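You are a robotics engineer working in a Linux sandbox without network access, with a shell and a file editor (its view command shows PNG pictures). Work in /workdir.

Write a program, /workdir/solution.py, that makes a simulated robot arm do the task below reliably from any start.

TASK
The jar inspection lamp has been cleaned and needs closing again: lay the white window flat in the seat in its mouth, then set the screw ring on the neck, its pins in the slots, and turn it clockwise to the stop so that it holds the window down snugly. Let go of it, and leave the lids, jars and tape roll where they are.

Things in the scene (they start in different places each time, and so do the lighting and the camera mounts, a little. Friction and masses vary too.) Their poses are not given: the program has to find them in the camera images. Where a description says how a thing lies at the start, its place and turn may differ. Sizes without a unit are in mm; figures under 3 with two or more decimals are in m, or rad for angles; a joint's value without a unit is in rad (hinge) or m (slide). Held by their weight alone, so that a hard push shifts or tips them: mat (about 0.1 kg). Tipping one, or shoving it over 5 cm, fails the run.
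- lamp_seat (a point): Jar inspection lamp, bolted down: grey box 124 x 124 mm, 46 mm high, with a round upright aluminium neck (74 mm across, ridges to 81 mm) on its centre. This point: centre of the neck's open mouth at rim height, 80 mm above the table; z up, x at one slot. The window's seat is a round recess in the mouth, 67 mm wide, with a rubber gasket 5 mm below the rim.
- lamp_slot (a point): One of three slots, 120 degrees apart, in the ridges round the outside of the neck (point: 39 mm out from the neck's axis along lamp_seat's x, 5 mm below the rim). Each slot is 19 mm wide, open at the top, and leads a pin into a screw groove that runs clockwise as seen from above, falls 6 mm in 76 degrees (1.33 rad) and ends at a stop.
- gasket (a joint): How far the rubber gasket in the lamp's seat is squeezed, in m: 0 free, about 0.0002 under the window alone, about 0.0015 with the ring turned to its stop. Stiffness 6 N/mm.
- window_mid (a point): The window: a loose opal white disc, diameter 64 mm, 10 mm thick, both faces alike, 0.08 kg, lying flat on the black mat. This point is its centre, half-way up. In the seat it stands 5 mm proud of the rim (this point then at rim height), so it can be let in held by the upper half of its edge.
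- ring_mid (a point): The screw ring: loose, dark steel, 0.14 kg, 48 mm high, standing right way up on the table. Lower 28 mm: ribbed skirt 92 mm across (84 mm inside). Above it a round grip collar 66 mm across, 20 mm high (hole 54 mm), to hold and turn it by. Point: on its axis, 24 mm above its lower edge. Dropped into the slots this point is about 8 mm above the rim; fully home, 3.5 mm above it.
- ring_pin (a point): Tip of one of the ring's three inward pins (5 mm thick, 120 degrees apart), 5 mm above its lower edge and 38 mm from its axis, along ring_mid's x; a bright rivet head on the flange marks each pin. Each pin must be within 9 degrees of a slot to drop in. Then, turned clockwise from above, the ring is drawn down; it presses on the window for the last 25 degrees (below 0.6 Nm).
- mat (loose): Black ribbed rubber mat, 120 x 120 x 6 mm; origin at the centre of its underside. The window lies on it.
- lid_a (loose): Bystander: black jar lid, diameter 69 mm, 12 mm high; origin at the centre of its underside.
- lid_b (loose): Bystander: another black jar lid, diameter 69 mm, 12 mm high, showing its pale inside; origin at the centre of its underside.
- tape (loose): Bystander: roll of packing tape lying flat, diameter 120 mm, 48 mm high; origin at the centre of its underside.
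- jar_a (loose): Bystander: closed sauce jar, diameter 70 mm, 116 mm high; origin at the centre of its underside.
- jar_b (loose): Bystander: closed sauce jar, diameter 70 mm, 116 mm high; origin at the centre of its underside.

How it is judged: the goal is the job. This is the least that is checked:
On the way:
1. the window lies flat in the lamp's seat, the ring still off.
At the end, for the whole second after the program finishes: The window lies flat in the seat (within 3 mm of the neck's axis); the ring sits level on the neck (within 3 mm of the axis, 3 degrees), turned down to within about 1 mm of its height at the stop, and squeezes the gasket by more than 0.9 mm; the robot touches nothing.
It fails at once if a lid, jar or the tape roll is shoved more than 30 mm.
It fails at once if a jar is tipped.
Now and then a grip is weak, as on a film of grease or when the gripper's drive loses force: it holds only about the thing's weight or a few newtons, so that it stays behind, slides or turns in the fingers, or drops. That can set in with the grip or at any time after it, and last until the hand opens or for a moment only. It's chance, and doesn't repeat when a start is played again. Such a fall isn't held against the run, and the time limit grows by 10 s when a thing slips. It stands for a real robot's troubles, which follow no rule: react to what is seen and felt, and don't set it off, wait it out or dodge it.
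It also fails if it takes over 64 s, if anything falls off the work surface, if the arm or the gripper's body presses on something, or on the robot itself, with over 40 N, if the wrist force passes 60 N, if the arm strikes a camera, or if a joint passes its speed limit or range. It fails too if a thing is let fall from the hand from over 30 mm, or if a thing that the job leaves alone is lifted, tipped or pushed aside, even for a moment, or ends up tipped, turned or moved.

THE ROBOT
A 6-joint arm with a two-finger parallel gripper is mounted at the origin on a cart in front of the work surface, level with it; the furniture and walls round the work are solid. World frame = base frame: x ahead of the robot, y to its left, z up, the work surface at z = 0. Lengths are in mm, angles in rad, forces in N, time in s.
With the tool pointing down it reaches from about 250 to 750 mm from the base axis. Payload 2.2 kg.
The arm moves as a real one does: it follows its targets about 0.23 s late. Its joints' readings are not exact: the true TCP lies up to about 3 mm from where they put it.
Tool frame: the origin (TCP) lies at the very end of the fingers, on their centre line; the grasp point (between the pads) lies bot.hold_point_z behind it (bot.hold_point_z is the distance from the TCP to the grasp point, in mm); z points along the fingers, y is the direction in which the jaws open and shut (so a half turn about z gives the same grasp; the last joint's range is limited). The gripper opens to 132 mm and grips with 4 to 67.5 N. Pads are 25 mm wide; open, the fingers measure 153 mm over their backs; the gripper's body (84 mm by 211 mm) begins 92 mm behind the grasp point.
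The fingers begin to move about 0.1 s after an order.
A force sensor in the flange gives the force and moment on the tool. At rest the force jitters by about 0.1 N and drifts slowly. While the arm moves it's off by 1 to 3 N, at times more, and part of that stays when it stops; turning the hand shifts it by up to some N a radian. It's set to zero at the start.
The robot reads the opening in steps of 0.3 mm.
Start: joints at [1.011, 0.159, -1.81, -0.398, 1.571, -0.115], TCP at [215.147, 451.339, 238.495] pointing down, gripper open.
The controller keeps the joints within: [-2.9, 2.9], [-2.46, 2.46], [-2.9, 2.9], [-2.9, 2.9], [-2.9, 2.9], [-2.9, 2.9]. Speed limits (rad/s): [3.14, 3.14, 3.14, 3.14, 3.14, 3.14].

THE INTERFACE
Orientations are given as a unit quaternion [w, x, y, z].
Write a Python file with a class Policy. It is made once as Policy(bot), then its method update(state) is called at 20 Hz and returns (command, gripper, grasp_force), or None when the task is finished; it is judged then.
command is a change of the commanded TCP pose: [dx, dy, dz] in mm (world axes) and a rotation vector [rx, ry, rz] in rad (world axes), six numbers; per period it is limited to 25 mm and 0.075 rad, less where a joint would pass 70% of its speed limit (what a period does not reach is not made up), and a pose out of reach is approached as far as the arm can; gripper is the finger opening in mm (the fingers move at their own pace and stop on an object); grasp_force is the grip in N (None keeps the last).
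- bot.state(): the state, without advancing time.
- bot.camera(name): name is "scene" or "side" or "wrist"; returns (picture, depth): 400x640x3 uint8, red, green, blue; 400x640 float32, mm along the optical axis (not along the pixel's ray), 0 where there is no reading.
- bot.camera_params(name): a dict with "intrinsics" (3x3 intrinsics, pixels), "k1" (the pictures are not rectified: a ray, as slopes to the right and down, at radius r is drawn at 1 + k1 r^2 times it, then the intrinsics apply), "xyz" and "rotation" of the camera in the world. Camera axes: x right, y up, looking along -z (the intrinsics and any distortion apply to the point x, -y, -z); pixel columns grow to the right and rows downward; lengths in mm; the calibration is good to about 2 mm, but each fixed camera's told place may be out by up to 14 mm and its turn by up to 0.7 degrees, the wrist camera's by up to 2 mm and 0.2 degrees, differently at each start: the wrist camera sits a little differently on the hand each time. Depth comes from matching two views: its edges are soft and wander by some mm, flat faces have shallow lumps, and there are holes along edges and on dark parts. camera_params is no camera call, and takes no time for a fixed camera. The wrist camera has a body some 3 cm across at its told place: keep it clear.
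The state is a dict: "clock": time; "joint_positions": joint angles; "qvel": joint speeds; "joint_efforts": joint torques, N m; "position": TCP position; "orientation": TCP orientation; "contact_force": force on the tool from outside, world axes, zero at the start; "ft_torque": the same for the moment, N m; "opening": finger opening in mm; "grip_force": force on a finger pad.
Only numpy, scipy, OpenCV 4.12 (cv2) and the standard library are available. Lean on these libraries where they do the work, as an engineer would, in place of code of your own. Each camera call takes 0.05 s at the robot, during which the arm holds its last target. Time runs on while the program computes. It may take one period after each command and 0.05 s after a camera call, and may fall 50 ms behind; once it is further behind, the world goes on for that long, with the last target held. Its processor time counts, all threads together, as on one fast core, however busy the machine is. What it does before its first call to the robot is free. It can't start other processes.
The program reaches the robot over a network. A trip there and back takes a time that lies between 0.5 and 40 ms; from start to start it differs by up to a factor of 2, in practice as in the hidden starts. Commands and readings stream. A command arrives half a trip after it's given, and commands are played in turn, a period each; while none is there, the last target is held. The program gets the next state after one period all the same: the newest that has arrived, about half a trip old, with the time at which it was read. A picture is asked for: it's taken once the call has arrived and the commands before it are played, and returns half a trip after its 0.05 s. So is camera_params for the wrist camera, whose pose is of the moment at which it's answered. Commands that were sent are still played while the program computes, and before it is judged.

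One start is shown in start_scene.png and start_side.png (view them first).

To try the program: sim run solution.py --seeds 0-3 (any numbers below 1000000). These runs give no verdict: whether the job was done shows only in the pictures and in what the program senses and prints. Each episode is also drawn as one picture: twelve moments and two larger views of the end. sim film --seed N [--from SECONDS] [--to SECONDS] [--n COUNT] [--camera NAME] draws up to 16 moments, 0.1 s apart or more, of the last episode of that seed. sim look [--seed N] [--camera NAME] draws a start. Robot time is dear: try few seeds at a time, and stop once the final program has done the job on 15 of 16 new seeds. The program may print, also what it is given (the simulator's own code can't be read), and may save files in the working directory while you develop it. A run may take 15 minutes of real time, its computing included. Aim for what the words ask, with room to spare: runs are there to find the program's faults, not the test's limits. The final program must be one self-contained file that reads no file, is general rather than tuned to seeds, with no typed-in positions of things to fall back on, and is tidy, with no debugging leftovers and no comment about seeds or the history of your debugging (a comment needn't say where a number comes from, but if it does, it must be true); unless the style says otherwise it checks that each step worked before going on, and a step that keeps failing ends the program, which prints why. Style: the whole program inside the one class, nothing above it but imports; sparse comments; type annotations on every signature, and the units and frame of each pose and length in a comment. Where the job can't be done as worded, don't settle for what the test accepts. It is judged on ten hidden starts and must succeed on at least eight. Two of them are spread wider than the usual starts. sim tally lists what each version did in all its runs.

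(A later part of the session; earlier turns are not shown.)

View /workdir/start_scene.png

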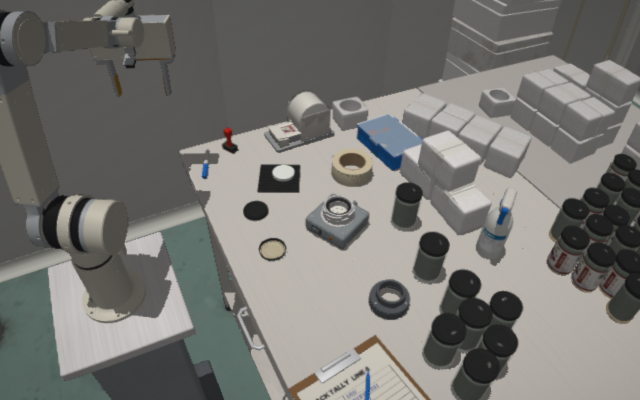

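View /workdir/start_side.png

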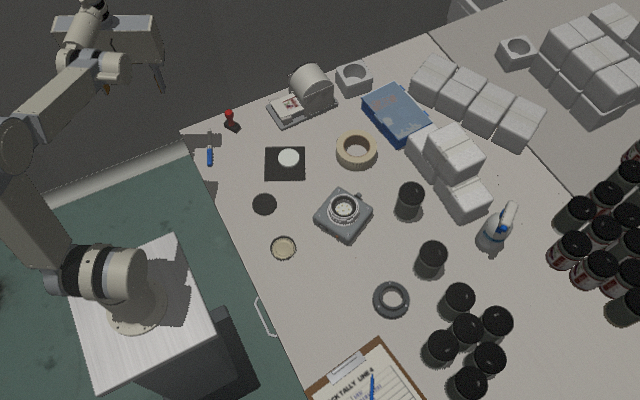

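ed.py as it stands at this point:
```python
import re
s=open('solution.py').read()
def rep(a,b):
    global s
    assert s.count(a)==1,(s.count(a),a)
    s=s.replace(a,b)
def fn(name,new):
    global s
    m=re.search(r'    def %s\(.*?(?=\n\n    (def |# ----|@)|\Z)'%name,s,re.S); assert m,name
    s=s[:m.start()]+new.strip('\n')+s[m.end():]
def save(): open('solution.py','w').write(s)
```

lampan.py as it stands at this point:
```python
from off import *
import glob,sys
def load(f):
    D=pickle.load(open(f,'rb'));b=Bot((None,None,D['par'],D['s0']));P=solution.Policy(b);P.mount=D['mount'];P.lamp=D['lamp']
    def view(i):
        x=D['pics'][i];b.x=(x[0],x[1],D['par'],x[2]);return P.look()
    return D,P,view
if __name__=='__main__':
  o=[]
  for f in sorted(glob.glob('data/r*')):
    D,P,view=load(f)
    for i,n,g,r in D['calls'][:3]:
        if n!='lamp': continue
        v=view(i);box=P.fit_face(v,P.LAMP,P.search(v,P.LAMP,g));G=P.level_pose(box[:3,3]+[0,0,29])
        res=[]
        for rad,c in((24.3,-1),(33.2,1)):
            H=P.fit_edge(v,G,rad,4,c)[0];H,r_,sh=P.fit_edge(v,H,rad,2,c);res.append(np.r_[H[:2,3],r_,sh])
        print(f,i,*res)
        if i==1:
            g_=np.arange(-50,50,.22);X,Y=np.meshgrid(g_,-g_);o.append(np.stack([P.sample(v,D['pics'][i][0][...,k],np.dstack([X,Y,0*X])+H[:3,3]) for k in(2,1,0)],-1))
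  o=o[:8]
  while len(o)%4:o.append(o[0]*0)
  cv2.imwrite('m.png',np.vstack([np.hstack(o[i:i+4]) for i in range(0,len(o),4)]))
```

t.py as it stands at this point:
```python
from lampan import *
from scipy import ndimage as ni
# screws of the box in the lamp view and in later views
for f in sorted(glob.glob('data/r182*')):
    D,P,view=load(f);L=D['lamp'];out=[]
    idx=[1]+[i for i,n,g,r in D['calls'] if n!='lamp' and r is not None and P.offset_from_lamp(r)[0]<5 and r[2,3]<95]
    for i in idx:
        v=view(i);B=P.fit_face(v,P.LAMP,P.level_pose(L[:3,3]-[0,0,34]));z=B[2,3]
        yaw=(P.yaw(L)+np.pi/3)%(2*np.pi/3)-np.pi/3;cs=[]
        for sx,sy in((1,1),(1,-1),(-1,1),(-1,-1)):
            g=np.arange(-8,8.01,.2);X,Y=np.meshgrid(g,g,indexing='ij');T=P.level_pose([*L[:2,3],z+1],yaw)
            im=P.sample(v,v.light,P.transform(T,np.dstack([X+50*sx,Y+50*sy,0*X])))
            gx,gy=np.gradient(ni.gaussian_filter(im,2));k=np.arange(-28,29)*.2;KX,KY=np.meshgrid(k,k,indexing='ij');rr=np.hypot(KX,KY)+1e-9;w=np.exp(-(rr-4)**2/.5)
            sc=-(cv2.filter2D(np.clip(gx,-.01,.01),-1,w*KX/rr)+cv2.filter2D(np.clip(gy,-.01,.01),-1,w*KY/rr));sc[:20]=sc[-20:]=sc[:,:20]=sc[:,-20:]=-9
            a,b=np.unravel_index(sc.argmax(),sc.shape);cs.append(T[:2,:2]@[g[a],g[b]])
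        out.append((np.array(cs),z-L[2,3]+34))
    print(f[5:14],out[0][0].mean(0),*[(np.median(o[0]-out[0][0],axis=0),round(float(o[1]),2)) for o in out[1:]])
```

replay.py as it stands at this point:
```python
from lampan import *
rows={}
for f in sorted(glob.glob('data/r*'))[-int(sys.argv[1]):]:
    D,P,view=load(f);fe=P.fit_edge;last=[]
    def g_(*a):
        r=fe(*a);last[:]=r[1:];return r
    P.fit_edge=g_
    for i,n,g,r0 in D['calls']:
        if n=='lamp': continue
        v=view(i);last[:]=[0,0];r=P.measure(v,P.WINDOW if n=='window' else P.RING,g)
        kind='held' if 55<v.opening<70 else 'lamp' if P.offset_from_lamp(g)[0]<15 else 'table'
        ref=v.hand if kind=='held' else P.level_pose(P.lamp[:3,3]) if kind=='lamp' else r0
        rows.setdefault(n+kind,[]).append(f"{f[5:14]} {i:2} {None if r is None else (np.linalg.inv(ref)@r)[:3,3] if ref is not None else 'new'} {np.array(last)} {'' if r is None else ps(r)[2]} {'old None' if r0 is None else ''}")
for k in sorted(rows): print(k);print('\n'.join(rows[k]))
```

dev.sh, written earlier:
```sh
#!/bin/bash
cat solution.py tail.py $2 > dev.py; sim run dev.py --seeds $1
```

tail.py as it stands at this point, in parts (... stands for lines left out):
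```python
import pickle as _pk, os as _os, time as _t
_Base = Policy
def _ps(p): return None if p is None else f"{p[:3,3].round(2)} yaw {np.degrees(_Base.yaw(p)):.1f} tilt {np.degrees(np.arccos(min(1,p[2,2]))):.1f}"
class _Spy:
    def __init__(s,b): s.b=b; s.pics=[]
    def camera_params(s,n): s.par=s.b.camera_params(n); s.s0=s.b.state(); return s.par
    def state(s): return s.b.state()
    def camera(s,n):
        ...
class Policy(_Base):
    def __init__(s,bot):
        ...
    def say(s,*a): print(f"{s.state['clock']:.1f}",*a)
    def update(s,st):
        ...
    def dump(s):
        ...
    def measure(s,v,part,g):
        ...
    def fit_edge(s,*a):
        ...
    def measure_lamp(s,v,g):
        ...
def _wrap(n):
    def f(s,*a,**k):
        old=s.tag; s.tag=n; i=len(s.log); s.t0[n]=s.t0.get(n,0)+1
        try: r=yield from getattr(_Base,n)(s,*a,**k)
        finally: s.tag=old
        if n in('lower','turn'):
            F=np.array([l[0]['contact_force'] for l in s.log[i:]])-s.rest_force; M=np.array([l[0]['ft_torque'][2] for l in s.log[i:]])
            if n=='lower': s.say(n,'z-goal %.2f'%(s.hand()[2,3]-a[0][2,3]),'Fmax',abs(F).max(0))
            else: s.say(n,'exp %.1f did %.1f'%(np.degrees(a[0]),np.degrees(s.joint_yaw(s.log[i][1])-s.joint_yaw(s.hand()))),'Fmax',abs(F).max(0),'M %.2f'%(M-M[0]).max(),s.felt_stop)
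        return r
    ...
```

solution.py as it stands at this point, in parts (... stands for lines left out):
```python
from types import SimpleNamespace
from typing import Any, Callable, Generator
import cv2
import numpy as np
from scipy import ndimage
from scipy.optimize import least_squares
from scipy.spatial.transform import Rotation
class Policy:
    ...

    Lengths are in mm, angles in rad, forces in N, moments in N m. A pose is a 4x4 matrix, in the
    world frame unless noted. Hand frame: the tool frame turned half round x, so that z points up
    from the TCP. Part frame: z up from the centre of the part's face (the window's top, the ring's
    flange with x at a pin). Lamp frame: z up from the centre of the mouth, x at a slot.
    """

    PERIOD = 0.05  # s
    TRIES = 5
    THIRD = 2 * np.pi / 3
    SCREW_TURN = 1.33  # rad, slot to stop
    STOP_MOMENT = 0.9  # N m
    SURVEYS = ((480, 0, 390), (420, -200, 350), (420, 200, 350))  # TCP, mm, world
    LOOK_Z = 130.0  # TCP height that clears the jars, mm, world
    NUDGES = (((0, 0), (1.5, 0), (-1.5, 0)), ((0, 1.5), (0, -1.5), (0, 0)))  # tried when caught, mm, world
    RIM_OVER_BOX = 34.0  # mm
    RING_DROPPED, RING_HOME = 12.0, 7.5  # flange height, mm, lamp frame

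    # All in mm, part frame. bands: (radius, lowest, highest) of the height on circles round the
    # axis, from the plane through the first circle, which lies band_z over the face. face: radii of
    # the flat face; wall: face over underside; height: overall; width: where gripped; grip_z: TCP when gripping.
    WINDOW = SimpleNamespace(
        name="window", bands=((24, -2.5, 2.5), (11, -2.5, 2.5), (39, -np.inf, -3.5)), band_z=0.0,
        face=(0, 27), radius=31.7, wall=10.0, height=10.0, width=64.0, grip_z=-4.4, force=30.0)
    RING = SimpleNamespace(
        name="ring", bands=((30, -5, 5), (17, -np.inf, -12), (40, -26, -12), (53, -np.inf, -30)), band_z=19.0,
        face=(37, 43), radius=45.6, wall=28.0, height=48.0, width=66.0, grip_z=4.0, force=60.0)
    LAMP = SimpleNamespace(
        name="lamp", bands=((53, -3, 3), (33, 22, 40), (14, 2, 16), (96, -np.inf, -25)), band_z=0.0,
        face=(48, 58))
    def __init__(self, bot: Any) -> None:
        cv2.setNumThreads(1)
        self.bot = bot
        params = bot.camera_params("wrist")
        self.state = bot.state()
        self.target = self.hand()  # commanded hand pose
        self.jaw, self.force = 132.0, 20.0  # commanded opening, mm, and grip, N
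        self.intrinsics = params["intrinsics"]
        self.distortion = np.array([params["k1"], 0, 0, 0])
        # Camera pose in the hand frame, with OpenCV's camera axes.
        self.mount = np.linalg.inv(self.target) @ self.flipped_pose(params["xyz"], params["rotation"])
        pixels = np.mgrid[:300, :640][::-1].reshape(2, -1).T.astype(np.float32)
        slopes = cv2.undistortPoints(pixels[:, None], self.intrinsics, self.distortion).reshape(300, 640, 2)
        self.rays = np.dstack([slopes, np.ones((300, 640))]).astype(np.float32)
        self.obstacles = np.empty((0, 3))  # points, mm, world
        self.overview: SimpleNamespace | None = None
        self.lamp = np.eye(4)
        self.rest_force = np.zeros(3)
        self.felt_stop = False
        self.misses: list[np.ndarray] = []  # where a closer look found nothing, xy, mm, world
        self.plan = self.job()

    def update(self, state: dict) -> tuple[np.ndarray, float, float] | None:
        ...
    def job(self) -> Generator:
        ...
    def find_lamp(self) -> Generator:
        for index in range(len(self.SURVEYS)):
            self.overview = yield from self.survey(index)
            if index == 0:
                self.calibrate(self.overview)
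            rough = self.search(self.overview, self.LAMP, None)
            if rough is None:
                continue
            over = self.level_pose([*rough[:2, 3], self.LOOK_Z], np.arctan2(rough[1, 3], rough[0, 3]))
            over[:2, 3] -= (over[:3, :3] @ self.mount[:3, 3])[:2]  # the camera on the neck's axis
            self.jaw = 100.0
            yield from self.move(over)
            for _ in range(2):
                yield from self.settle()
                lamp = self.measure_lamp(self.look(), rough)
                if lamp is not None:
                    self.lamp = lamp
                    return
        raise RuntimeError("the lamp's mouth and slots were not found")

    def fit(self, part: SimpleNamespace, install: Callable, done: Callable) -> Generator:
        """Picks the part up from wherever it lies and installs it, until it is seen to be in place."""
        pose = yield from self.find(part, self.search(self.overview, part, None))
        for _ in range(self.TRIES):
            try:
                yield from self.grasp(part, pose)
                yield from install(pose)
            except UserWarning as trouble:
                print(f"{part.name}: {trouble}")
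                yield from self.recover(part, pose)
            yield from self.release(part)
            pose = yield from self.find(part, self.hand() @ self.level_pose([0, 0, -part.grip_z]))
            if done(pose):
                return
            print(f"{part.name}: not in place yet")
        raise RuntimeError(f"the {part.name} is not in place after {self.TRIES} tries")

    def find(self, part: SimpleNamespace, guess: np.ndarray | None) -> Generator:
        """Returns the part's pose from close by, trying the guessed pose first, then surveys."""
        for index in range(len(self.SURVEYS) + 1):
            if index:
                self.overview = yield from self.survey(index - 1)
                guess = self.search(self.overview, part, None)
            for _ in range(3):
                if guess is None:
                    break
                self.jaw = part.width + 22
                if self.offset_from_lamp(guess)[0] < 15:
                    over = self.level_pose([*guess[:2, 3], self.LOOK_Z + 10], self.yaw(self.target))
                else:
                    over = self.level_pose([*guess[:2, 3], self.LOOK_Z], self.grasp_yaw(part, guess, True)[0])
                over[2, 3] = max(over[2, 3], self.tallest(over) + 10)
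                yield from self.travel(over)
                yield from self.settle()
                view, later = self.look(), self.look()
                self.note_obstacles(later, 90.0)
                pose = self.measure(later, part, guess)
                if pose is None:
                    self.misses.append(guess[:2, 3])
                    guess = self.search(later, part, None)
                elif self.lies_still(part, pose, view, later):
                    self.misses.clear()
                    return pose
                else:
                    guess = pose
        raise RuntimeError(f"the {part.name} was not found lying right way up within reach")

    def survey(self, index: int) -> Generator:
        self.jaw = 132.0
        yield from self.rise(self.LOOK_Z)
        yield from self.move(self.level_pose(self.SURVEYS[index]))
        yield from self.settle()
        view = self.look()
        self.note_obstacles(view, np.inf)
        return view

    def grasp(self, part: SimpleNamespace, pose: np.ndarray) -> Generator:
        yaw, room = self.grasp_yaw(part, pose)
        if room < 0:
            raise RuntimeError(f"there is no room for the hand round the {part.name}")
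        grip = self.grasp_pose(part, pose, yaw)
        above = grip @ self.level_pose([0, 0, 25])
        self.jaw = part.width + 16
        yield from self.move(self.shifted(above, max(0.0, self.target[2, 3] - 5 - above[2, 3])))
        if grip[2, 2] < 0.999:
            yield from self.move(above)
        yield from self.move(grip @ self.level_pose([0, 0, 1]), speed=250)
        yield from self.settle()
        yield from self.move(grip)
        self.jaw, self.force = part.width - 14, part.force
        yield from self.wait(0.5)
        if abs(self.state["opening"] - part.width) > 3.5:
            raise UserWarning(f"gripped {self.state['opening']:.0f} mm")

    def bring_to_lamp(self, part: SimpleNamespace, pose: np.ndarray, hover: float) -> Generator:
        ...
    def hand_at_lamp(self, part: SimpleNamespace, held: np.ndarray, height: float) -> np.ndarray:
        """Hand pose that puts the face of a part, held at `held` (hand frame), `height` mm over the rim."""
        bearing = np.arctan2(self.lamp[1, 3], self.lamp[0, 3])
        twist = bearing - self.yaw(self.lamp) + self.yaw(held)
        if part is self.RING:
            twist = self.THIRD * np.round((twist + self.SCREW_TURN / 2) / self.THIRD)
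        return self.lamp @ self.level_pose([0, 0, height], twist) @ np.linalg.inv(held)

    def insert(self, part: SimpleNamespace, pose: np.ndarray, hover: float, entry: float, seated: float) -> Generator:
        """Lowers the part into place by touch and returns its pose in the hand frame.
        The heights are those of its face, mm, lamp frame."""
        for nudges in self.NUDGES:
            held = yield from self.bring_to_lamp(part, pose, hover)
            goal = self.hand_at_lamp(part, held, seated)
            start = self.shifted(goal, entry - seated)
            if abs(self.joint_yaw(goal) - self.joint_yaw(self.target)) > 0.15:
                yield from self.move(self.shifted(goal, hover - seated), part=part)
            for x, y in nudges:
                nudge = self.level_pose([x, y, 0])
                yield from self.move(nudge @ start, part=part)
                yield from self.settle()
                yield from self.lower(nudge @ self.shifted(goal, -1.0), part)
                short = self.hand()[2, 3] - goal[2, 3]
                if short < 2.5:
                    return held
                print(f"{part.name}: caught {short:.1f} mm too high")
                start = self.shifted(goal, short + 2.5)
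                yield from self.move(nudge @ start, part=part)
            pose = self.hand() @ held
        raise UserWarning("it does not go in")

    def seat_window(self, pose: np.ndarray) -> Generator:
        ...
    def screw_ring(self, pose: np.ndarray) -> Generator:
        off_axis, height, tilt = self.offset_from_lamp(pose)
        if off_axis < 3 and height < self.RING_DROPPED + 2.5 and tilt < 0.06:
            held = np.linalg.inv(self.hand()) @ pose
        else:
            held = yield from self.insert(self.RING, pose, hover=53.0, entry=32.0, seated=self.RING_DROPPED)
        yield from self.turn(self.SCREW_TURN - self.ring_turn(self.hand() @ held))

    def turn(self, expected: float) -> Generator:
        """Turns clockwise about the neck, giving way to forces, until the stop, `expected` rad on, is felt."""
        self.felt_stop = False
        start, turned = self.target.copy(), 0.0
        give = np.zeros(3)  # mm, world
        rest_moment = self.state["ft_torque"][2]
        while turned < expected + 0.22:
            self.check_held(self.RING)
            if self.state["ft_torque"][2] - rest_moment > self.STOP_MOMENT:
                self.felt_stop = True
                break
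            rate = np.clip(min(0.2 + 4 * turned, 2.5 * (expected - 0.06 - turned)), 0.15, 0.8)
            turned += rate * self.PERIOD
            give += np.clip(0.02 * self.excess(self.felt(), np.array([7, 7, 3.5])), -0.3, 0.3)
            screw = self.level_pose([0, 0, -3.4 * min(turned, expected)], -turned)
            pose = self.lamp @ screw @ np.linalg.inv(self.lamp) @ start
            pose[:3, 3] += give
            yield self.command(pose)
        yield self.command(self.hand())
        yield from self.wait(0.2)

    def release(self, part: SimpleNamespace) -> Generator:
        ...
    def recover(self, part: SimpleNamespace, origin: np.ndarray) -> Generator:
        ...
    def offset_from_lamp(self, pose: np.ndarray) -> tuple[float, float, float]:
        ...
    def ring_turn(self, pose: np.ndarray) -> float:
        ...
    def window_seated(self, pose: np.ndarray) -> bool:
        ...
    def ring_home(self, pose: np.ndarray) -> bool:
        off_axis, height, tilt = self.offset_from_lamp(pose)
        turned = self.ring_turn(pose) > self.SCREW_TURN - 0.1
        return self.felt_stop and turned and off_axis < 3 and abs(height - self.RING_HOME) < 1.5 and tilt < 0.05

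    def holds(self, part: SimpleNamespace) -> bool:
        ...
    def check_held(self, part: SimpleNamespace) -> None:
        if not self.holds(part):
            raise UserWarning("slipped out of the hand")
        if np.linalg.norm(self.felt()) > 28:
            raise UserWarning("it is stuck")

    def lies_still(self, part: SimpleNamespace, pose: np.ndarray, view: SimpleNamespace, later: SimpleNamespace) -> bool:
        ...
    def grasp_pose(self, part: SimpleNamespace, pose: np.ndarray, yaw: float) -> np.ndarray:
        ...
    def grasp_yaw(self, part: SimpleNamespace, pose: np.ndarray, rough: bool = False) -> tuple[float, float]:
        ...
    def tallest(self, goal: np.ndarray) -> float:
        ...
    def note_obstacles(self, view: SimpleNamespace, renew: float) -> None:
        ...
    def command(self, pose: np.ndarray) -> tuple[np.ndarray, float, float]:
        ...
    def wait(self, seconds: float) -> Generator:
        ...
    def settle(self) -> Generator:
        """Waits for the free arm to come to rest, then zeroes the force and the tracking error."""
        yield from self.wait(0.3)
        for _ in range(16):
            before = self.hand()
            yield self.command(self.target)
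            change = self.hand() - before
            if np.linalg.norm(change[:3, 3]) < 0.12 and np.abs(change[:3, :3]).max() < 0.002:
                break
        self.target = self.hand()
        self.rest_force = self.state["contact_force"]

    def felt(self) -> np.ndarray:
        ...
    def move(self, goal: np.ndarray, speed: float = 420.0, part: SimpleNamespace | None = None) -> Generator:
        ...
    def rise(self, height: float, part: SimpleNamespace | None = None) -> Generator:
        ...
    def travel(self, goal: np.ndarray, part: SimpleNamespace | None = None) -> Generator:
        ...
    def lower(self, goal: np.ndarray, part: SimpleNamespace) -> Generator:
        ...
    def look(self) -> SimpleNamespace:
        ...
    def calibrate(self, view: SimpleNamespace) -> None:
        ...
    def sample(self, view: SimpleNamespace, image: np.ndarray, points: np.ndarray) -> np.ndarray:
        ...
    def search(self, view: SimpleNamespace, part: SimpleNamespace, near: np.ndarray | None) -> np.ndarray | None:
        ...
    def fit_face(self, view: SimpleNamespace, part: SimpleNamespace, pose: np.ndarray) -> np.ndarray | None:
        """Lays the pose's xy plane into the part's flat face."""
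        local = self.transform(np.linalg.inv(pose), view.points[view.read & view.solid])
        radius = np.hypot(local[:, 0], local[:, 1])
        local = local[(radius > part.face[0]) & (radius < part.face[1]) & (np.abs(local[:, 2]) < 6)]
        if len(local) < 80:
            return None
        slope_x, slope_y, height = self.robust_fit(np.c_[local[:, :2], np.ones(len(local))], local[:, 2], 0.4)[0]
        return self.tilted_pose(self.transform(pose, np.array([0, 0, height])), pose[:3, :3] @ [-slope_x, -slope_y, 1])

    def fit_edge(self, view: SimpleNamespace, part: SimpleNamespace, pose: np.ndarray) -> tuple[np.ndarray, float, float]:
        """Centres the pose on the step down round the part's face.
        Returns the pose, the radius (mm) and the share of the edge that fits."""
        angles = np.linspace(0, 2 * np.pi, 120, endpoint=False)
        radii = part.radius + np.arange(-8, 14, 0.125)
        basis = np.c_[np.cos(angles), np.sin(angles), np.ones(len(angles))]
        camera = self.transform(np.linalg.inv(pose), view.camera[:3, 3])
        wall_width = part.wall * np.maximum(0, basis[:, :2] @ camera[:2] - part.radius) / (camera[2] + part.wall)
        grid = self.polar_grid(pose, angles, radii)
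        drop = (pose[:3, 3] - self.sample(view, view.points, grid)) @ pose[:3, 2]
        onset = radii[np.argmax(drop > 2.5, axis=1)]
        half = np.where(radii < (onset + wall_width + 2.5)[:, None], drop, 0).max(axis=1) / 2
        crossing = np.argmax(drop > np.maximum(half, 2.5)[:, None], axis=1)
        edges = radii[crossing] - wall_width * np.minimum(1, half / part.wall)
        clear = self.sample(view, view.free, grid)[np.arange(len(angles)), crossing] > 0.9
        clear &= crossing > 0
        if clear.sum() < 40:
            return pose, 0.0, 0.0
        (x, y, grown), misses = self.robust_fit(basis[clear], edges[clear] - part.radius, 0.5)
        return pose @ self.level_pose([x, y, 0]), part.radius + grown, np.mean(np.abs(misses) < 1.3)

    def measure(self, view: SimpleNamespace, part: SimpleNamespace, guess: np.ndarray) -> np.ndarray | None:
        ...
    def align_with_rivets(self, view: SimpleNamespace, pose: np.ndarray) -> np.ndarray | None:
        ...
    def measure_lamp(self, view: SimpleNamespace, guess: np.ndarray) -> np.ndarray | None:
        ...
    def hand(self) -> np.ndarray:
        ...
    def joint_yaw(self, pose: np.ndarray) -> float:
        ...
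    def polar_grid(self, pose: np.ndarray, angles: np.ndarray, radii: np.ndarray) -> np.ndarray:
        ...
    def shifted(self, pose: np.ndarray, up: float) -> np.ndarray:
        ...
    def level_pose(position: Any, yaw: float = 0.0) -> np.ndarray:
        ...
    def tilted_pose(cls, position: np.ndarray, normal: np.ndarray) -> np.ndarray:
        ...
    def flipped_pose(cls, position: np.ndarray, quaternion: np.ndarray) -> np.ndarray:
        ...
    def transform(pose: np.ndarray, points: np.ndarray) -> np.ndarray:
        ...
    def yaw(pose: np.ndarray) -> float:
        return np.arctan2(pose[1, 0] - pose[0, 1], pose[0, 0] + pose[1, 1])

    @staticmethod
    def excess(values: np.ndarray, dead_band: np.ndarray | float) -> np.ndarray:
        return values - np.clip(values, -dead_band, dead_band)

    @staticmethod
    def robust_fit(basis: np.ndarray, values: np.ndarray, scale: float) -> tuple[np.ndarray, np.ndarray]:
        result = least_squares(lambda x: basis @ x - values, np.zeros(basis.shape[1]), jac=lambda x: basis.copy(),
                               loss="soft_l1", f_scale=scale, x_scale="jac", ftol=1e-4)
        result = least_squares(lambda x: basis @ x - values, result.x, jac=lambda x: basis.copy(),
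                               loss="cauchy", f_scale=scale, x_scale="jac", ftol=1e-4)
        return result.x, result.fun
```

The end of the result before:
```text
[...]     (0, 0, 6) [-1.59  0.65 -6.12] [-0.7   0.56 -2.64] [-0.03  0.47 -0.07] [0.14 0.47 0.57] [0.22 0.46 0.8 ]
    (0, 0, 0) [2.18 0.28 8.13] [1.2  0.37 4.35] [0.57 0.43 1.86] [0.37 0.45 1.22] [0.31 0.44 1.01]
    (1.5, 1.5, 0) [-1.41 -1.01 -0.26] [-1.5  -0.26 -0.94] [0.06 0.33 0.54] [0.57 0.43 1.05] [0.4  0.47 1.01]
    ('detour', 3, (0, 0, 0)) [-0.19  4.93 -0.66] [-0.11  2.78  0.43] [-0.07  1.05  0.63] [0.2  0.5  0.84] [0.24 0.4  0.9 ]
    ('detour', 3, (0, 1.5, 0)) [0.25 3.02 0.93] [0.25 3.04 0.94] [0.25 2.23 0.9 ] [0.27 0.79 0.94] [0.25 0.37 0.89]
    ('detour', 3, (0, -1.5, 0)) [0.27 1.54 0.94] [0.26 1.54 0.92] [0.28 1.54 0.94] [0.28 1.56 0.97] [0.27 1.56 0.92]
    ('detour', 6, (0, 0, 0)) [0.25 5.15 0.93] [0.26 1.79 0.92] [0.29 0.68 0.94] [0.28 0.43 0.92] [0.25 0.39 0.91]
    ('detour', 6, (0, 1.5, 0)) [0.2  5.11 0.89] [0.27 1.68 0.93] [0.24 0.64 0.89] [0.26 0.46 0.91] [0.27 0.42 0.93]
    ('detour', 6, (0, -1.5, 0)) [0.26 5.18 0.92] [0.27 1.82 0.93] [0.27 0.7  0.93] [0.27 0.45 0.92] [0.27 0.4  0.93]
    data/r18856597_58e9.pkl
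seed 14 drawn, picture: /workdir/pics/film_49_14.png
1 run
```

```bash
cd /workdir; cat > e7.py <<'E'
from ed import *
import ed
ed.s=ed.s.replace("UserWarning","self.Setback")
rep('''    PERIOD = 0.05''','''    class Setback(Exception):
        """A step went wrong in a way that another try may mend."""

    PERIOD = 0.05''')
rep("(((0, 0), (1.5, 0), (-1.5, 0)), ((0, 1.5), (0, -1.5), (0, 0)))  # tried when caught, mm, world","((0, 0), (1.2, 0), (-0.8, 1.4), (-0.8, -1.4))  # offsets tried in turn when a part catches, mm, world")
rep("""            if index == 0:
                self.calibrate(self.overview)
""","""            if index == 0:
                self.calibrate(self.overview)
                yield from self.wait(0.2)
                self.target = self.hand()  # after a long move the arm rests right on its target
""")
rep("""                self.jaw = part.width + 22
""","")
rep("""                yield from self.travel(over)
""","""                yield from self.travel(over)
                self.jaw = part.width + 22
""")
rep("""        self.jaw = 132.0
        yield from self.rise(self.LOOK_Z)
""","""        yield from self.rise(self.LOOK_Z)
        self.jaw = 132.0
""")
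rep("""        yield from self.move(grip @ self.level_pose([0, 0, 1]), speed=250)
        yield from self.settle()
        yield from self.move(grip)
""","""        yield from self.move(grip, speed=250)
        yield from self.settle()
""")
fn('insert','''
    def insert(self, part: SimpleNamespace, pose: np.ndarray, hover: float, entry: float, seated: float) -> Generator:
        """Lowers the part into place by touch and returns its pose in the hand frame.
        The heights are those of its face, mm, lamp frame."""
        for x, y in self.NUDGES:
            held = yield from self.bring_to_lamp(part, pose, hover)
            goal = self.level_pose([x, y, 0]) @ self.hand_at_lamp(part, held, seated)
            if np.abs(goal[:3, :3] - self.target[:3, :3]).max() > 0.1:
                yield from self.move(self.shifted(goal, hover - seated), part=part)
            yield from self.place_exactly(self.shifted(goal, entry - seated), part)
            yield from self.lower(self.shifted(goal, -1.0), part)
            short = self.hand()[2, 3] - goal[2, 3]
            if short < 2.5:
                return held
            print(f"{part.name}: caught {short:.1f} mm too high")
            pose = self.hand() @ held
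        raise self.Setback("it does not go in")
''')
rep("if off_axis < 3 and height < self.RING_DROPPED + 2.5 and tilt < 0.06:","if off_axis < 5.5 and height < self.RING_DROPPED + 2.5 and tilt < 0.08:  # its pins are in already")
rep("turned and off_axis < 3 and","turned and off_axis < 3.5 and")
rep("""        while turned < expected + 0.22:
            self.check_held(self.RING)
""","""        while turned < expected + 0.22 and self.holds(self.RING) and np.linalg.norm(self.felt()) < self.FORCE_LIMIT:
""")
rep("np.linalg.norm(self.felt()) > 28","np.linalg.norm(self.felt()) > self.FORCE_LIMIT")
rep("    SURVEYS =","    FORCE_LIMIT = 28.0  # N\n    SURVEYS =")
rep("then zeroes the force and the tracking error.","then zeroes the felt force.")
rep("""        self.target = self.hand()
        self.rest_force = self.state""","""        if np.linalg.norm(self.hand()[:3, 3] - self.target[:3, 3]) > 4.5:  # the controller cut a command short
            self.target = self.hand()
        self.rest_force = self.state""")
fn('lower','''
    def place_exactly(self, goal: np.ndarray, part: SimpleNamespace) -> Generator:
        """Moves to the goal pose. Joints stick on small steps, so a miss is mended by a detour."""
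        yield from self.move(goal, part=part)
        yield from self.settle()
        if np.linalg.norm(self.hand()[:2, 3] - goal[:2, 3]) > 0.7:
            sideways = 12 * np.array([-goal[1, 3], goal[0, 3]]) / np.linalg.norm(goal[:2, 3])
            yield from self.move(self.level_pose([*sideways, 10]) @ goal, part=part)
            yield from self.wait(0.15)
            yield from self.move(goal, part=part)
            yield from self.settle()

    def lower(self, goal: np.ndarray, part: SimpleNamespace) -> Generator:
        """Creeps straight down to the goal pose, stopping on contact."""
        above = self.target[2, 3] - goal[2, 3]  # commanded, mm
        for _ in range(100):
            self.check_held(part)
            left = self.hand()[2, 3] - goal[2, 3]
            if self.felt()[2] > 4 or left < 0.5:
                break
            above = max(-0.7, above - (10 if left > 4.5 else 6) * self.PERIOD)
            yield self.command(self.shifted(goal, above))
        yield self.command(self.shifted(goal, self.hand()[2, 3] - goal[2, 3]))
        yield from self.wait(0.2)
''')
fn('robust_fit','''
    def robust_fit(basis: np.ndarray, values: np.ndarray, scale: float) -> tuple[np.ndarray, np.ndarray]:
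        """Linear fit that ignores misses well over `scale` mm; returns the coefficients and the misses."""
        def misses(coefficients: np.ndarray) -> np.ndarray:
            return basis @ coefficients - values

        best = np.zeros(basis.shape[1])
        for loss in ("soft_l1", "cauchy"):
            best = least_squares(misses, best, loss=loss, f_scale=scale, x_scale="jac", ftol=1e-4).x
        return best, misses(best)
''')
rep("""        if abs(self.state["opening"] - part.width) > 3.5:""","""        if abs(self.state["opening"] - part.width) > 3.5:""")
save()
E
python3 e7.py; sed -i "s/if n=='lower': s.say(n,/if n=='lower': s.say(n,'xy0',s.log[i+6][0]['position'][:2]-a[0][:2,3] if len(s.log)>i+6 else '',/" tail.py; ./dev.sh 14,15 f3.py | grep -v drawn; ./dev.sh 16-23 | grep -v drawn
```

```text
seed 14: ran (48.96 s, 0.96 s of it while the program computed)
  peaks (forces smoothed over 0.04 s; joint_speed as a share of its limit): {'wrist_N': 16.99, 'joint_speed': 0.48}
  printed:
    4.9 lamp [602.59 -12.82  81.57] yaw 25.0 tilt 0.0
    6.6 window [550.52 161.75  17.99] yaw 0.0 tilt 0.0 [31.35  0.97 31.45  0.97 31.46  0.97]
    10.3 DROP w 24.960707010190536
    window: slipped out of the hand
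    13.0 window lamp [-0.    3.21  8.41] tilt 6.0 turn 25.0 [31.68  0.97 31.72  0.96 31.71  0.96]
    window: not in place yet
    18.6 window hand [-0.06  0.18  4.36] yaw 1.2 tilt 0.0 [31.6   0.99 31.56  0.99 31.57  0.99]
    20.9 lower xy0 [0.11 0.12] z-goal 0.11 Fmax [3.37 0.71 5.25]
    22.8 window lamp [-0.04  0.06  5.18] tilt 0.0 turn 25.0 [31.79  0.93 31.77  0.91 31.77  0.93]
    24.9 ring [ 443.7  -249.65   29.8 ] yaw 77.0 tilt 0.0 [45.29  1.   45.28  1.   45.28  1.  ]
    29.0 DROP r 24.812481684900646
    ring: slipped out of the hand
    31.1 ring None [45.15  0.57 45.23  0.5  45.29  0.47]
    32.5 ring lamp [-13.52  -2.67  12.69] tilt 19.9 turn -8.0 [45.15  0.78 45.18  0.64 45.1   0.64]
    ring: not in place yet
    38.7 ring hand [ 2.62  0.06 -5.66] yaw 36.5 tilt 0.0 [45.66  0.98 45.63  0.98 45.63  1.  ]
    42.3 lower xy0 [ 0.12 -0.24] z-goal 0.51 Fmax [2.   0.53 6.02]
    45.7 turn exp 76.2 did 76.7 Fmax [15.79  8.59  6.21] M 1.35 True
    47.5 ring lamp [ 0.56 -0.58  7.84] tilt 0.0 turn 76.0 [45.5   1.   45.51  1.   45.5   1.  ]
    The lamp is closed.
    data/r18971699_1383.pkl
seed 15: ran (40.02 s, 0.81 s of it while the program computed)
  peaks (forces smoothed over 0.04 s; joint_speed as a share of its limit): {'wrist_N': 13.52, 'joint_speed': 0.38}
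  printed:
    4.9 lamp [590.06  32.93  81.19] yaw 89.0 tilt 0.0
    6.8 window [463.68 293.27  17.71] yaw 0.0 tilt 0.0 [31.26  1.   31.41  1.   31.42  1.  ]
    10.9 DROP w 18.65982974016055
    window: slipped out of the hand
    13.6 window lamp [-0.55  2.24  8.41] tilt 5.4 turn 89.0 [31.61  1.   31.65  0.98 31.64  0.98]
    window: not in place yet
    18.9 window hand [-0.14  0.36  4.  ] yaw -3.2 tilt 0.1 [31.21  1.   31.4   1.   31.41  1.  ]
    21.2 lower xy0 [0.08 0.34] z-goal 0.26 Fmax [3.69 0.55 6.25]
    23.1 window lamp [-0.26  0.44  5.5 ] tilt 0.0 turn 89.0 [31.62  0.91 31.7   0.94 31.7   0.95]
    25.0 ring [ 438.86 -146.22   29.46] yaw 38.0 tilt 0.0 [45.61  0.98 45.61  0.98 45.61  0.98]
    28.9 DROP r 24.647409174611866
    ring: slipped out of the hand
    31.0 ring lamp [ 1.71  1.43 11.89] tilt 0.0 turn 1.0 [45.56  0.99 45.61  0.99 45.61  0.99]
    ring: not in place yet
    36.8 turn exp 75.2 did 76.4 Fmax [ 9.3   5.86 11.14] M 2.29 True
    38.6 ring lamp [ 1.83 -0.68  8.21] tilt 0.0 turn 75.0 [45.69  0.99 45.7   0.99 45.7   0.99]
    The lamp is closed.
    data/r18971951_cec7.pkl
2 run
seed 16: ran (32.3 s, 0.68 s of it while the program computed)
  peaks (forces smoothed over 0.04 s; joint_speed as a share of its limit): {'wrist_N': 8.56, 'joint_speed': 0.41}
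  printed:
    4.9 lamp [579.02  -5.99  80.79] yaw 110.0 tilt 0.0
    6.8 window [ 460.57 -165.64   16.87] yaw 0.0 tilt 0.0 [31.52  0.96 31.6   0.97 31.59  0.97]
    11.4 window hand [-0.16  0.34  4.89] yaw 0.6 tilt 0.0 [31.69  1.   31.63  1.   31.63  1.  ]
    13.7 lower xy0 [0.2  0.16] z-goal 1.19 Fmax [1.12 0.5  7.19]
    15.6 window lamp [ 1.24 -0.12  5.37] tilt 0.0 turn -10.0 [31.56  0.98 31.55  0.98 31.55  0.98]
    17.4 ring [593.9  174.67  29.52] yaw 102.0 tilt 0.0 [45.47  0.99 45.48  0.99 45.47  1.  ]
    21.8 ring hand [ 0.05 -0.02 -3.84] yaw 85.6 tilt 0.0 [45.61  1.   45.59  1.   45.61  1.  ]
    25.5 lower xy0 [ 0.14 -0.03] z-goal 0.97 Fmax [1.53 0.95 6.81]
    29.1 turn exp 76.2 did 78.2 Fmax [5.11 7.77 7.7 ] M 2.01 True
    30.9 ring lamp [ 0.8  -0.11  8.06] tilt 0.0 turn 77.0 [45.81  0.99 45.8   1.   45.8   1.  ]
    The lamp is closed.
    data/r19065487_c6e1.pkl
seed 17: ran (33.62 s, 0.77 s of it while the program computed)
  peaks (forces smoothed over 0.04 s; joint_speed as a share of its limit): {'wrist_N': 10.21, 'joint_speed': 0.38}
  printed:
    4.9 lamp [604.21 -32.89  81.14] yaw 111.0 tilt 0.0
    6.9 window [495.26 225.78  17.33] yaw 0.0 tilt 0.0 [31.49  0.99 31.61  1.   31.61  1.  ]
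    11.6 window hand [0.02 0.12 4.5 ] yaw 3.1 tilt 0.0 [31.68  1.   31.67  1.   31.66  1.  ]
    13.9 lower xy0 [ 0.19 -0.08] z-goal 0.51 Fmax [6.59 1.52 8.9 ]
    15.8 window lamp [0.17 0.16 5.21] tilt 0.0 turn -9.0 [31.68  0.89 31.72  0.9  31.72  0.92]
    17.8 ring [ 471.65 -256.09   29.4 ] yaw 13.0 tilt 0.0 [45.57  0.93 45.57  0.94 45.6   0.93]
    23.3 ring hand [-0.11 -0.23 -3.97] yaw 42.5 tilt 0.1 [45.54  1.   45.52  1.   45.52  1.  ]
    27.1 lower xy0 [ 0.12 -0.14] z-goal 0.62 Fmax [0.96 0.52 5.38]
    30.4 turn exp 76.2 did 76.5 Fmax [10.1   5.17  5.34] M 1.99 True
    32.2 ring lamp [1.   0.39 7.83] tilt 0.0 turn 77.0 [45.51  1.   45.52  0.99 45.52  1.  ]
    The lamp is closed.
    data/r19065602_4932.pkl
seed 18: ran (33.04 s, 0.72 s of it while the program computed)
  peaks (forces smoothed over 0.04 s; joint_speed as a share of its limit): {'wrist_N': 18.48, 'joint_speed': 0.42}
  printed:
    4.9 lamp [563.94  22.58  80.58] yaw 90.0 tilt 0.0
    6.5 window [448.49 154.44  16.67] yaw 0.0 tilt 0.0 [31.47  0.99 31.54  0.99 31.54  0.99]
    10.9 window hand [0.01 0.36 4.83] yaw -2.3 tilt 0.0 [31.61  1.   31.73  0.99 31.73  1.  ]
    13.1 lower xy0 [ 0.21 -0.09] z-goal 1.22 Fmax [10.16  0.74 13.6 ]
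    15.0 window lamp [-0.21  0.22  5.4 ] tilt 0.0 turn 90.0 [31.89  0.94 31.9   0.93 31.89  0.93]
    17.0 ring [ 580.22 -207.15   29.31] yaw 92.0 tilt 0.0 [45.38  0.99 45.38  0.99 45.38  0.99]
    22.9 ring hand [-0.14  0.02 -3.72] yaw -9.3 tilt 0.2 [45.72  0.96 45.71  0.96 45.69  0.95]
    26.4 lower xy0 [ 0.13 -0.09] z-goal 1.00 Fmax [2.04 0.79 7.28]
    29.8 turn exp 76.2 did 76.5 Fmax [7.28 5.21 6.9 ] M 1.89 True
    31.6 ring lamp [0.7  0.55 8.01] tilt 0.0 turn 75.0 [45.62  0.97 45.66  0.97 45.67  0.97]
    The lamp is closed.
    data/r19065494_5d9b.pkl
seed 19: ran (32.01 s, 0.64 s of it while the program computed)
  peaks (forces smoothed over 0.04 s; joint_speed as a share of its limit): {'wrist_N': 15.51, 'joint_speed': 0.4}
  printed:
    4.9 lamp [566.48  43.31  80.77] yaw 89.0 tilt 0.0
    6.6 window [457.25 243.34  16.74] yaw 0.0 tilt 0.0 [31.69  1.   31.77  1.   31.78  1.  ]
    11.0 window hand [-0.4   0.27  4.95] yaw -4.4 tilt 0.0 [31.36  1.   31.57  1.   31.57  1.  ]
    13.3 lower xy0 [ 0.15 -0.1 ] z-goal 1.16 Fmax [10.27  0.86 13.56]
    15.1 window lamp [-0.01  0.12  5.19] tilt 0.0 turn 89.0 [31.95  0.97 31.96  0.97 31.93  0.97]
    17.0 ring [ 564.54 -194.89   29.14] yaw 63.0 tilt 0.0 [45.65  1.   45.67  1.   45.66  1.  ]
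    21.9 ring hand [-0.33 -0.24 -3.55] yaw 82.1 tilt 0.0 [45.78  1.   45.66  0.99 45.69  0.97]
    25.4 lower xy0 [ 0.12 -0.09] z-goal 0.76 Fmax [0.85 0.95 6.31]
    28.8 turn exp 76.2 did 76.6 Fmax [2.79 6.12 7.69] M 2.00 True
    30.6 ring lamp [ 0.44 -0.36  7.76] tilt 0.0 turn 76.0 [45.81  0.99 45.83  1.   45.84  1.  ]
    The lamp is closed.
    data/r19065548_e43e.pkl
seed 20: ran (32.32 s, 0.79 s of it while the program computed)
  peaks (forces smoothed over 0.04 s; joint_speed as a share of its limit): {'wrist_N': 9.7, 'joint_speed': 0.42}
  printed:
    4.9 lamp [552.85  -2.43  81.19] yaw 2.0 tilt 0.0
    6.7 window [504.84 189.32  17.78] yaw 0.0 tilt 0.0 [31.28  0.97 31.37  0.96 31.37  0.97]
    11.2 window hand [0.16 0.51 4.33] yaw 0.2 tilt 0.0 [31.7   0.97 31.7   0.98 31.69  0.98]
    13.6 lower xy0 [ 0.19 -0.07] z-goal 0.16 Fmax [3.62 0.76 6.6 ]
    15.5 window lamp [-0.19  0.23  5.33] tilt 0.0 turn 2.0 [31.84  0.95 31.83  0.93 31.82  0.93]
    17.5 ring [ 545.19 -218.43   29.96] yaw 91.0 tilt 0.0 [45.49  1.   45.49  1.   45.49  1.  ]
    21.9 ring hand [-0.01 -0.01 -3.98] yaw -7.1 tilt 0.1 [45.55  1.   45.52  1.   45.48  1.  ]
    25.5 lower xy0 [ 0.12 -0.08] z-goal 0.82 Fmax [1.25 0.81 7.17]
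    29.0 turn exp 76.2 did 77.8 Fmax [10.4   9.77  6.8 ] M 1.89 True
    30.9 ring lamp [ 1.26 -0.28  8.  ] tilt 0.0 turn 77.0 [45.61  1.   45.62  1.   45.62  1.  ]
    The lamp is closed.
    data/r19108401_99af.pkl
seed 21: ran (32.72 s, 0.62 s of it while the program computed)
  peaks (forces smoothed over 0.04 s; joint_speed as a share of its limit): {'wrist_N': 9.58, 'joint_speed': 0.4}
  printed:
    4.9 lamp [598.27  11.52  81.31] yaw 92.0 tilt 0.0
    6.5 window [549.75 185.31  17.62] yaw 0.0 tilt 0.0 [31.57  0.95 31.64  0.94 31.63  0.93]
    11.2 window hand [0.04 0.21 4.55] yaw -1.1 tilt 0.0 [31.64  1.   31.61  1.   31.62  1.  ]
    13.6 lower xy0 [ 0.17 -0.08] z-goal 0.38 Fmax [5.83 0.85 8.29]
    15.5 window lamp [ 0.1  -0.13  5.21] tilt 0.0 turn 92.0 [31.76  0.95 31.81  0.96 31.82  0.97]
    17.5 ring [ 417.07 -186.64   29.18] yaw 69.0 tilt 0.0 [45.52  1.   45.5   1.   45.51  1.  ]
    22.2 ring hand [ 0.24 -0.33 -3.75] yaw 93.1 tilt 0.0 [45.54  0.99 45.47  1.   45.47  1.  ]
    26.1 lower xy0 [ 0.13 -0.05] z-goal 0.65 Fmax [1.34 0.6  6.31]
    29.6 turn exp 76.2 did 77.7 Fmax [4.73 2.78 6.44] M 2.33 True
    31.4 ring lamp [ 0.97 -0.19  7.79] tilt 0.0 turn 76.0 [45.62  0.99 45.63  1.   45.64  1.  ]
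    The lamp is closed.
    data/r19114680_91c0.pkl
seed 22: ran (37.58 s, 0.78 s of it while the program computed)
  peaks (forces smoothed over 0.04 s; joint_speed as a share of its limit): {'wrist_N': 10.99, 'joint_speed': 0.42}
  printed:
    4.8 lamp [561.07 -28.82  81.42] yaw 11.0 tilt 0.0
    6.7 window [398.44 167.75  17.31] yaw 0.0 tilt 0.0 [31.25  0.99 31.36  0.99 31.35  0.99]
    11.3 window hand [-0.21  0.35  4.47] yaw 2.9 tilt 0.0 [31.49  1.   31.46  1.   31.45  1.  ]
    13.7 lower xy0 [ 0.16 -0.08] z-goal 0.16 Fmax [2.76 0.44 5.1 ]
    15.6 window lamp [-0.4   0.06  5.14] tilt 0.0 turn 11.0 [31.7   0.87 31.79  0.89 31.77  0.89]
    17.4 ring [ 447.87 -191.62   29.57] yaw 67.0 tilt 0.0 [45.35  1.   45.36  1.   45.36  1.  ]
    ring: slipped out of the hand
    22.1 ring [ 443.4  -188.44   29.64] yaw 59.0 tilt 0.0 [45.42  0.97 45.42  0.97 45.41  0.96]
    ring: not in place yet
    27.1 ring hand [-0.05  0.06 -4.2 ] yaw -39.0 tilt 0.2 [45.52  1.   45.46  1.   45.43  1.  ]
    30.7 lower xy0 [ 0.17 -0.04] z-goal 0.47 Fmax [1.12 0.54 5.74]
    34.3 turn exp 76.2 did 78.3 Fmax [10.29  2.69  5.56] M 1.81 True
    36.1 ring lamp [0.91 0.1  7.76] tilt 0.0 turn 77.0 [45.55  0.98 45.56  0.98 45.56  0.98]
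    The lamp is closed.
    data/r19117135_9865.pkl
seed 23: ran (32.04 s, 0.83 s of it while the program computed)
  peaks (forces smoothed over 0.04 s; joint_speed as a share of its limit): {'wrist_N': 11.67, 'joint_speed': 0.4}
  printed:
    4.9 lamp [590.36  14.96  81.01] yaw 93.0 tilt 0.0
    6.8 window [ 508.37 -151.67   17.29] yaw 0.0 tilt 0.0 [31.47  0.98 31.55  0.99 31.55  0.99]
    11.3 window hand [-0.06  0.22  4.6 ] yaw -1.4 tilt 0.0 [31.76  1.   31.73  1.   31.73  1.  ]
    13.6 lower xy0 [0.15 0.1 ] z-goal 0.68 Fmax [7.19 0.67 9.83]
    15.5 window lamp [0.01 0.22 5.38] tilt 0.0 turn 93.0 [31.8   0.93 31.8   0.92 31.81  0.92]
    17.3 ring [557.98 215.17  29.64] yaw 77.0 tilt 0.0 [45.61  0.98 45.61  1.   45.61  1.  ]
    21.7 ring hand [-0.13 -0.01 -3.93] yaw 55.9 tilt 0.0 [45.69  1.   45.67  1.   45.67  1.  ]
    25.5 lower xy0 [ 0.11 -0.02] z-goal 0.88 Fmax [0.75 0.59 6.05]
    28.8 turn exp 76.2 did 76.5 Fmax [5.27 4.9  6.35] M 2.10 True
    30.6 ring lamp [1.1  0.01 7.97] tilt 0.0 turn 76.0 [45.7   1.   45.69  0.99 45.7   1.  ]
    The lamp is closed.
    data/r19120277_9243.pkl
8 run
```

```bash
cd /workdir; cat > t.py <<'E'
from lampan import *
o=[]
for f in ['data/r18971699_1383.pkl','data/r18736220_d837.pkl','data/r18736315_cd24.pkl']:
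    D,P,view=load(f)
    for i,n,g,r0 in D['calls']:
        if n!='ring' or (r0 is not None and r0[2,2]>.98): continue
        v=view(i);p=P.search(v,P.RING,g);print(f,i,ps(p))
        for k in range(6):
            p=P.fit_face(v,P.RING,p);p,r,sh=P.fit_edge(v,P.RING,p);print('  ',ps(p),round(r,2),round(sh,2))
        gg=np.arange(-65,65,.36);X,Y=np.meshgrid(gg,gg);G=P.transform(p,np.dstack([-Y,-X,0*X]).transpose(1,0,2)[::1])
        h=hcol((P.sample(v,v.points,G)-p[:3,3])@p[:3,2],-30,25);im=np.dstack([P.sample(v,D['pics'][i][0][:300,:,k],G) for k in (2,1,0)]).astype('u1')
        for a in(h,im):cv2.circle(a,(180,180),int(45.6/.36),(255,0,255),1)
        o.append(np.vstack([im,h]))
cv2.imwrite('m.png',np.hstack(o))
E
python3 t.py
```

View /workdir/m.png

```text
data/r18971699_1383.pkl 12 (array([591.61, -14.54,  95.36]), 0.0, 18.4)
   (array([589.56, -15.59,  94.43]), 0.0, 19.8) 45.15 0.57
   (array([588.66, -15.78,  94.08]), 0.0, 19.8) 45.23 0.5
   (array([588.03, -15.94,  93.82]), 0.0, 19.8) 45.29 0.48
   (array([587.93, -15.86,  93.77]), 0.0, 19.8) 45.18 0.46
   (array([587.87, -15.83,  93.76]), 0.0, 19.8) 45.16 0.45
   (array([587.83, -15.79,  93.75]), 0.0, 19.8) 45.12 0.45
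data/r18971699_1383.pkl 14 (array([591.68, -15.11,  95.44]), 0.0, 18.9)
   (array([589.98, -15.21,  94.64]), 0.0, 19.8) 45.15 0.78
   (array([589.26, -15.51,  94.34]), 0.0, 19.9) 45.18 0.64
   (array([589.08, -15.49,  94.26]), 0.0, 19.9) 45.1 0.64
   (array([589.07, -15.56,  94.25]), 0.0, 19.9) 45.09 0.64
   (array([589.1 , -15.54,  94.26]), 0.0, 19.9) 45.07 0.63
   (array([589.11, -15.54,  94.27]), 0.0, 19.9) 45.07 0.65
data/r18736220_d837.pkl 12 (array([538.87, -13.96,  91.91]), 0.0, 18.7)
   (array([538.2 , -19.53,  90.55]), 0.0, 24.8) 46.83 0.42
   (array([537.47, -21.51,  89.54]), 0.0, 25.0) 46.51 0.38
   (array([537.31, -21.97,  89.29]), 0.0, 25.3) 46.13 0.35
   (array([537.27, -22.13,  89.2 ]), 0.0, 25.4) 46.01 0.35
   (array([537.27, -22.14,  89.19]), 0.0, 25.4) 45.97 0.35
   (array([537.28, -22.16,  89.18]), 0.0, 25.4) 45.97 0.35
data/r18736220_d837.pkl 14 (array([539.66, -14.47,  92.45]), 0.0, 23.5)
   (array([538.62, -16.6 ,  91.86]), 0.0, 24.9) 45.27 0.63
   (array([538.48, -17.25,  91.5 ]), 0.0, 25.0) 45.08 0.57
   (array([538.37, -17.5 ,  91.38]), 0.0, 25.0) 45.03 0.59
   (array([538.35, -17.56,  91.35]), 0.0, 25.0) 45.0 0.58
   (array([538.33, -17.64,  91.31]), 0.0, 25.0) 45.0 0.57
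   (array([538.36, -17.6 ,  91.33]), 0.0, 25.0) 44.96 0.57
data/r18736315_cd24.pkl 12 (array([544.88,  53.47,  94.78]), 0.0, 18.3)
   (array([543.64,  54.54,  94.28]), 0.0, 18.9) 44.97 0.73
   (array([543.37,  54.85,  94.14]), 0.0, 18.9) 44.83 0.62
   (array([543.34,  54.99,  94.09]), 0.0, 18.9) 44.79 0.62
   (array([543.33,  54.99,  94.09]), 0.0, 19.0) 44.76 0.61
   (array([543.33,  54.99,  94.09]), 0.0, 19.0) 44.77 0.6
   (array([543.33,  55.01,  94.08]), 0.0, 19.0) 44.77 0.6
```

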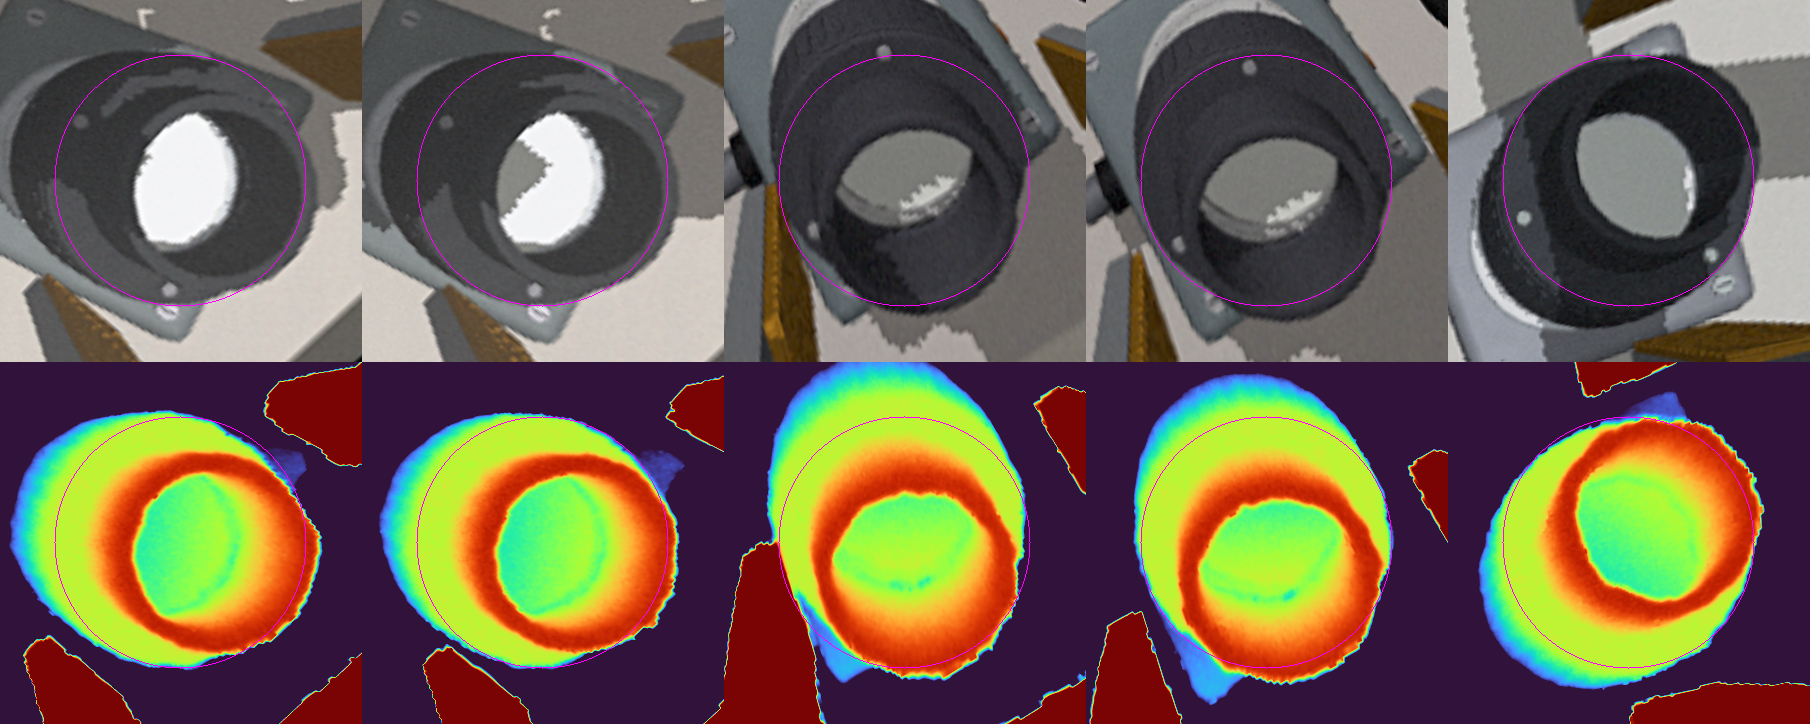

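```bash
cd /workdir; cat > e8.py <<'E'
from ed import *
rep("np.arange(-8, 14, 0.125)","np.arange(-8, 28, 0.125)")
rep("""        clear &= crossing > 0
""","""        hidden = np.where(np.abs(radii - onset[:, None] + 1.5) < 1.5, drop, 0).min(axis=1) < -4
        clear &= (crossing > 0) & ~hidden
""")
save()
E
python3 e8.py; python3 t.py | awk 'NR%7==1||NR%7==4||NR%7==0'; python3 replay.py 24 | awk '/^[a-z]/&&NF==1{print;next}{print}' | grep -vE "(0\.9[0-9]?|1\.) *\]"
```

```text
data/r18971699_1383.pkl 12 (array([591.61, -14.54,  95.36]), 0.0, 18.4)
   (array([590.55, -15.97,  94.75]), 0.0, 19.8) 44.74 0.78
   (array([590.58, -15.95,  94.76]), 0.0, 19.7) 44.71 0.78
data/r18971699_1383.pkl 14 (array([591.68, -15.11,  95.44]), 0.0, 18.9)
   (array([589.8 , -15.44,  94.54]), 0.0, 19.9) 44.93 0.95
   (array([589.82, -15.44,  94.55]), 0.0, 19.9) 44.93 0.95
data/r18736220_d837.pkl 12 (array([538.87, -13.96,  91.91]), 0.0, 18.7)
   (array([538.39, -15.67,  92.29]), 0.0, 25.0) 44.46 0.68
   (array([538.39, -15.64,  92.31]), 0.0, 25.0) 44.44 0.68
data/r18736220_d837.pkl 14 (array([539.66, -14.47,  92.45]), 0.0, 23.5)
   (array([538.73, -16.58,  91.84]), 0.0, 24.9) 45.04 0.88
   (array([538.73, -16.61,  91.82]), 0.0, 25.0) 45.04 0.88
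data/r18736315_cd24.pkl 12 (array([544.88,  53.47,  94.78]), 0.0, 18.3)
   (array([543.88,  54.57,  94.31]), 0.0, 19.0) 44.65 0.9
   (array([543.81,  54.63,  94.27]), 0.0, 19.0) 44.67 0.89
ringheld
ringlamp
r18484105 14 None [0 0]  old None
r18736220 12 [ -0.94 -16.27  11.12] [44.46  0.68] 25.0 old None
r18736220 14 [ -0.6  -17.19  10.67] [45.04  0.88] 24.9 
r18971699 12 [-12.04  -3.15  13.18] [44.74  0.78] 19.8 old None
ringtable
r18632240 12 None [0 0]  old None
windowheld
windowlamp
r18256605  6 [-0.35  0.84  5.32] [31.98  0.88] 0.0 
r18257939  6 [ 0.11 -1.23  5.08] [31.67  0.89] 0.0 
r18261114  6 [-0.23 -0.63  5.1 ] [31.82  0.87] 0.0 
r18484105  5 None [0 0]  old None
r19117135  6 [-0.4   0.06  5.14] [31.77  0.89] 0.0 
windowtable
```

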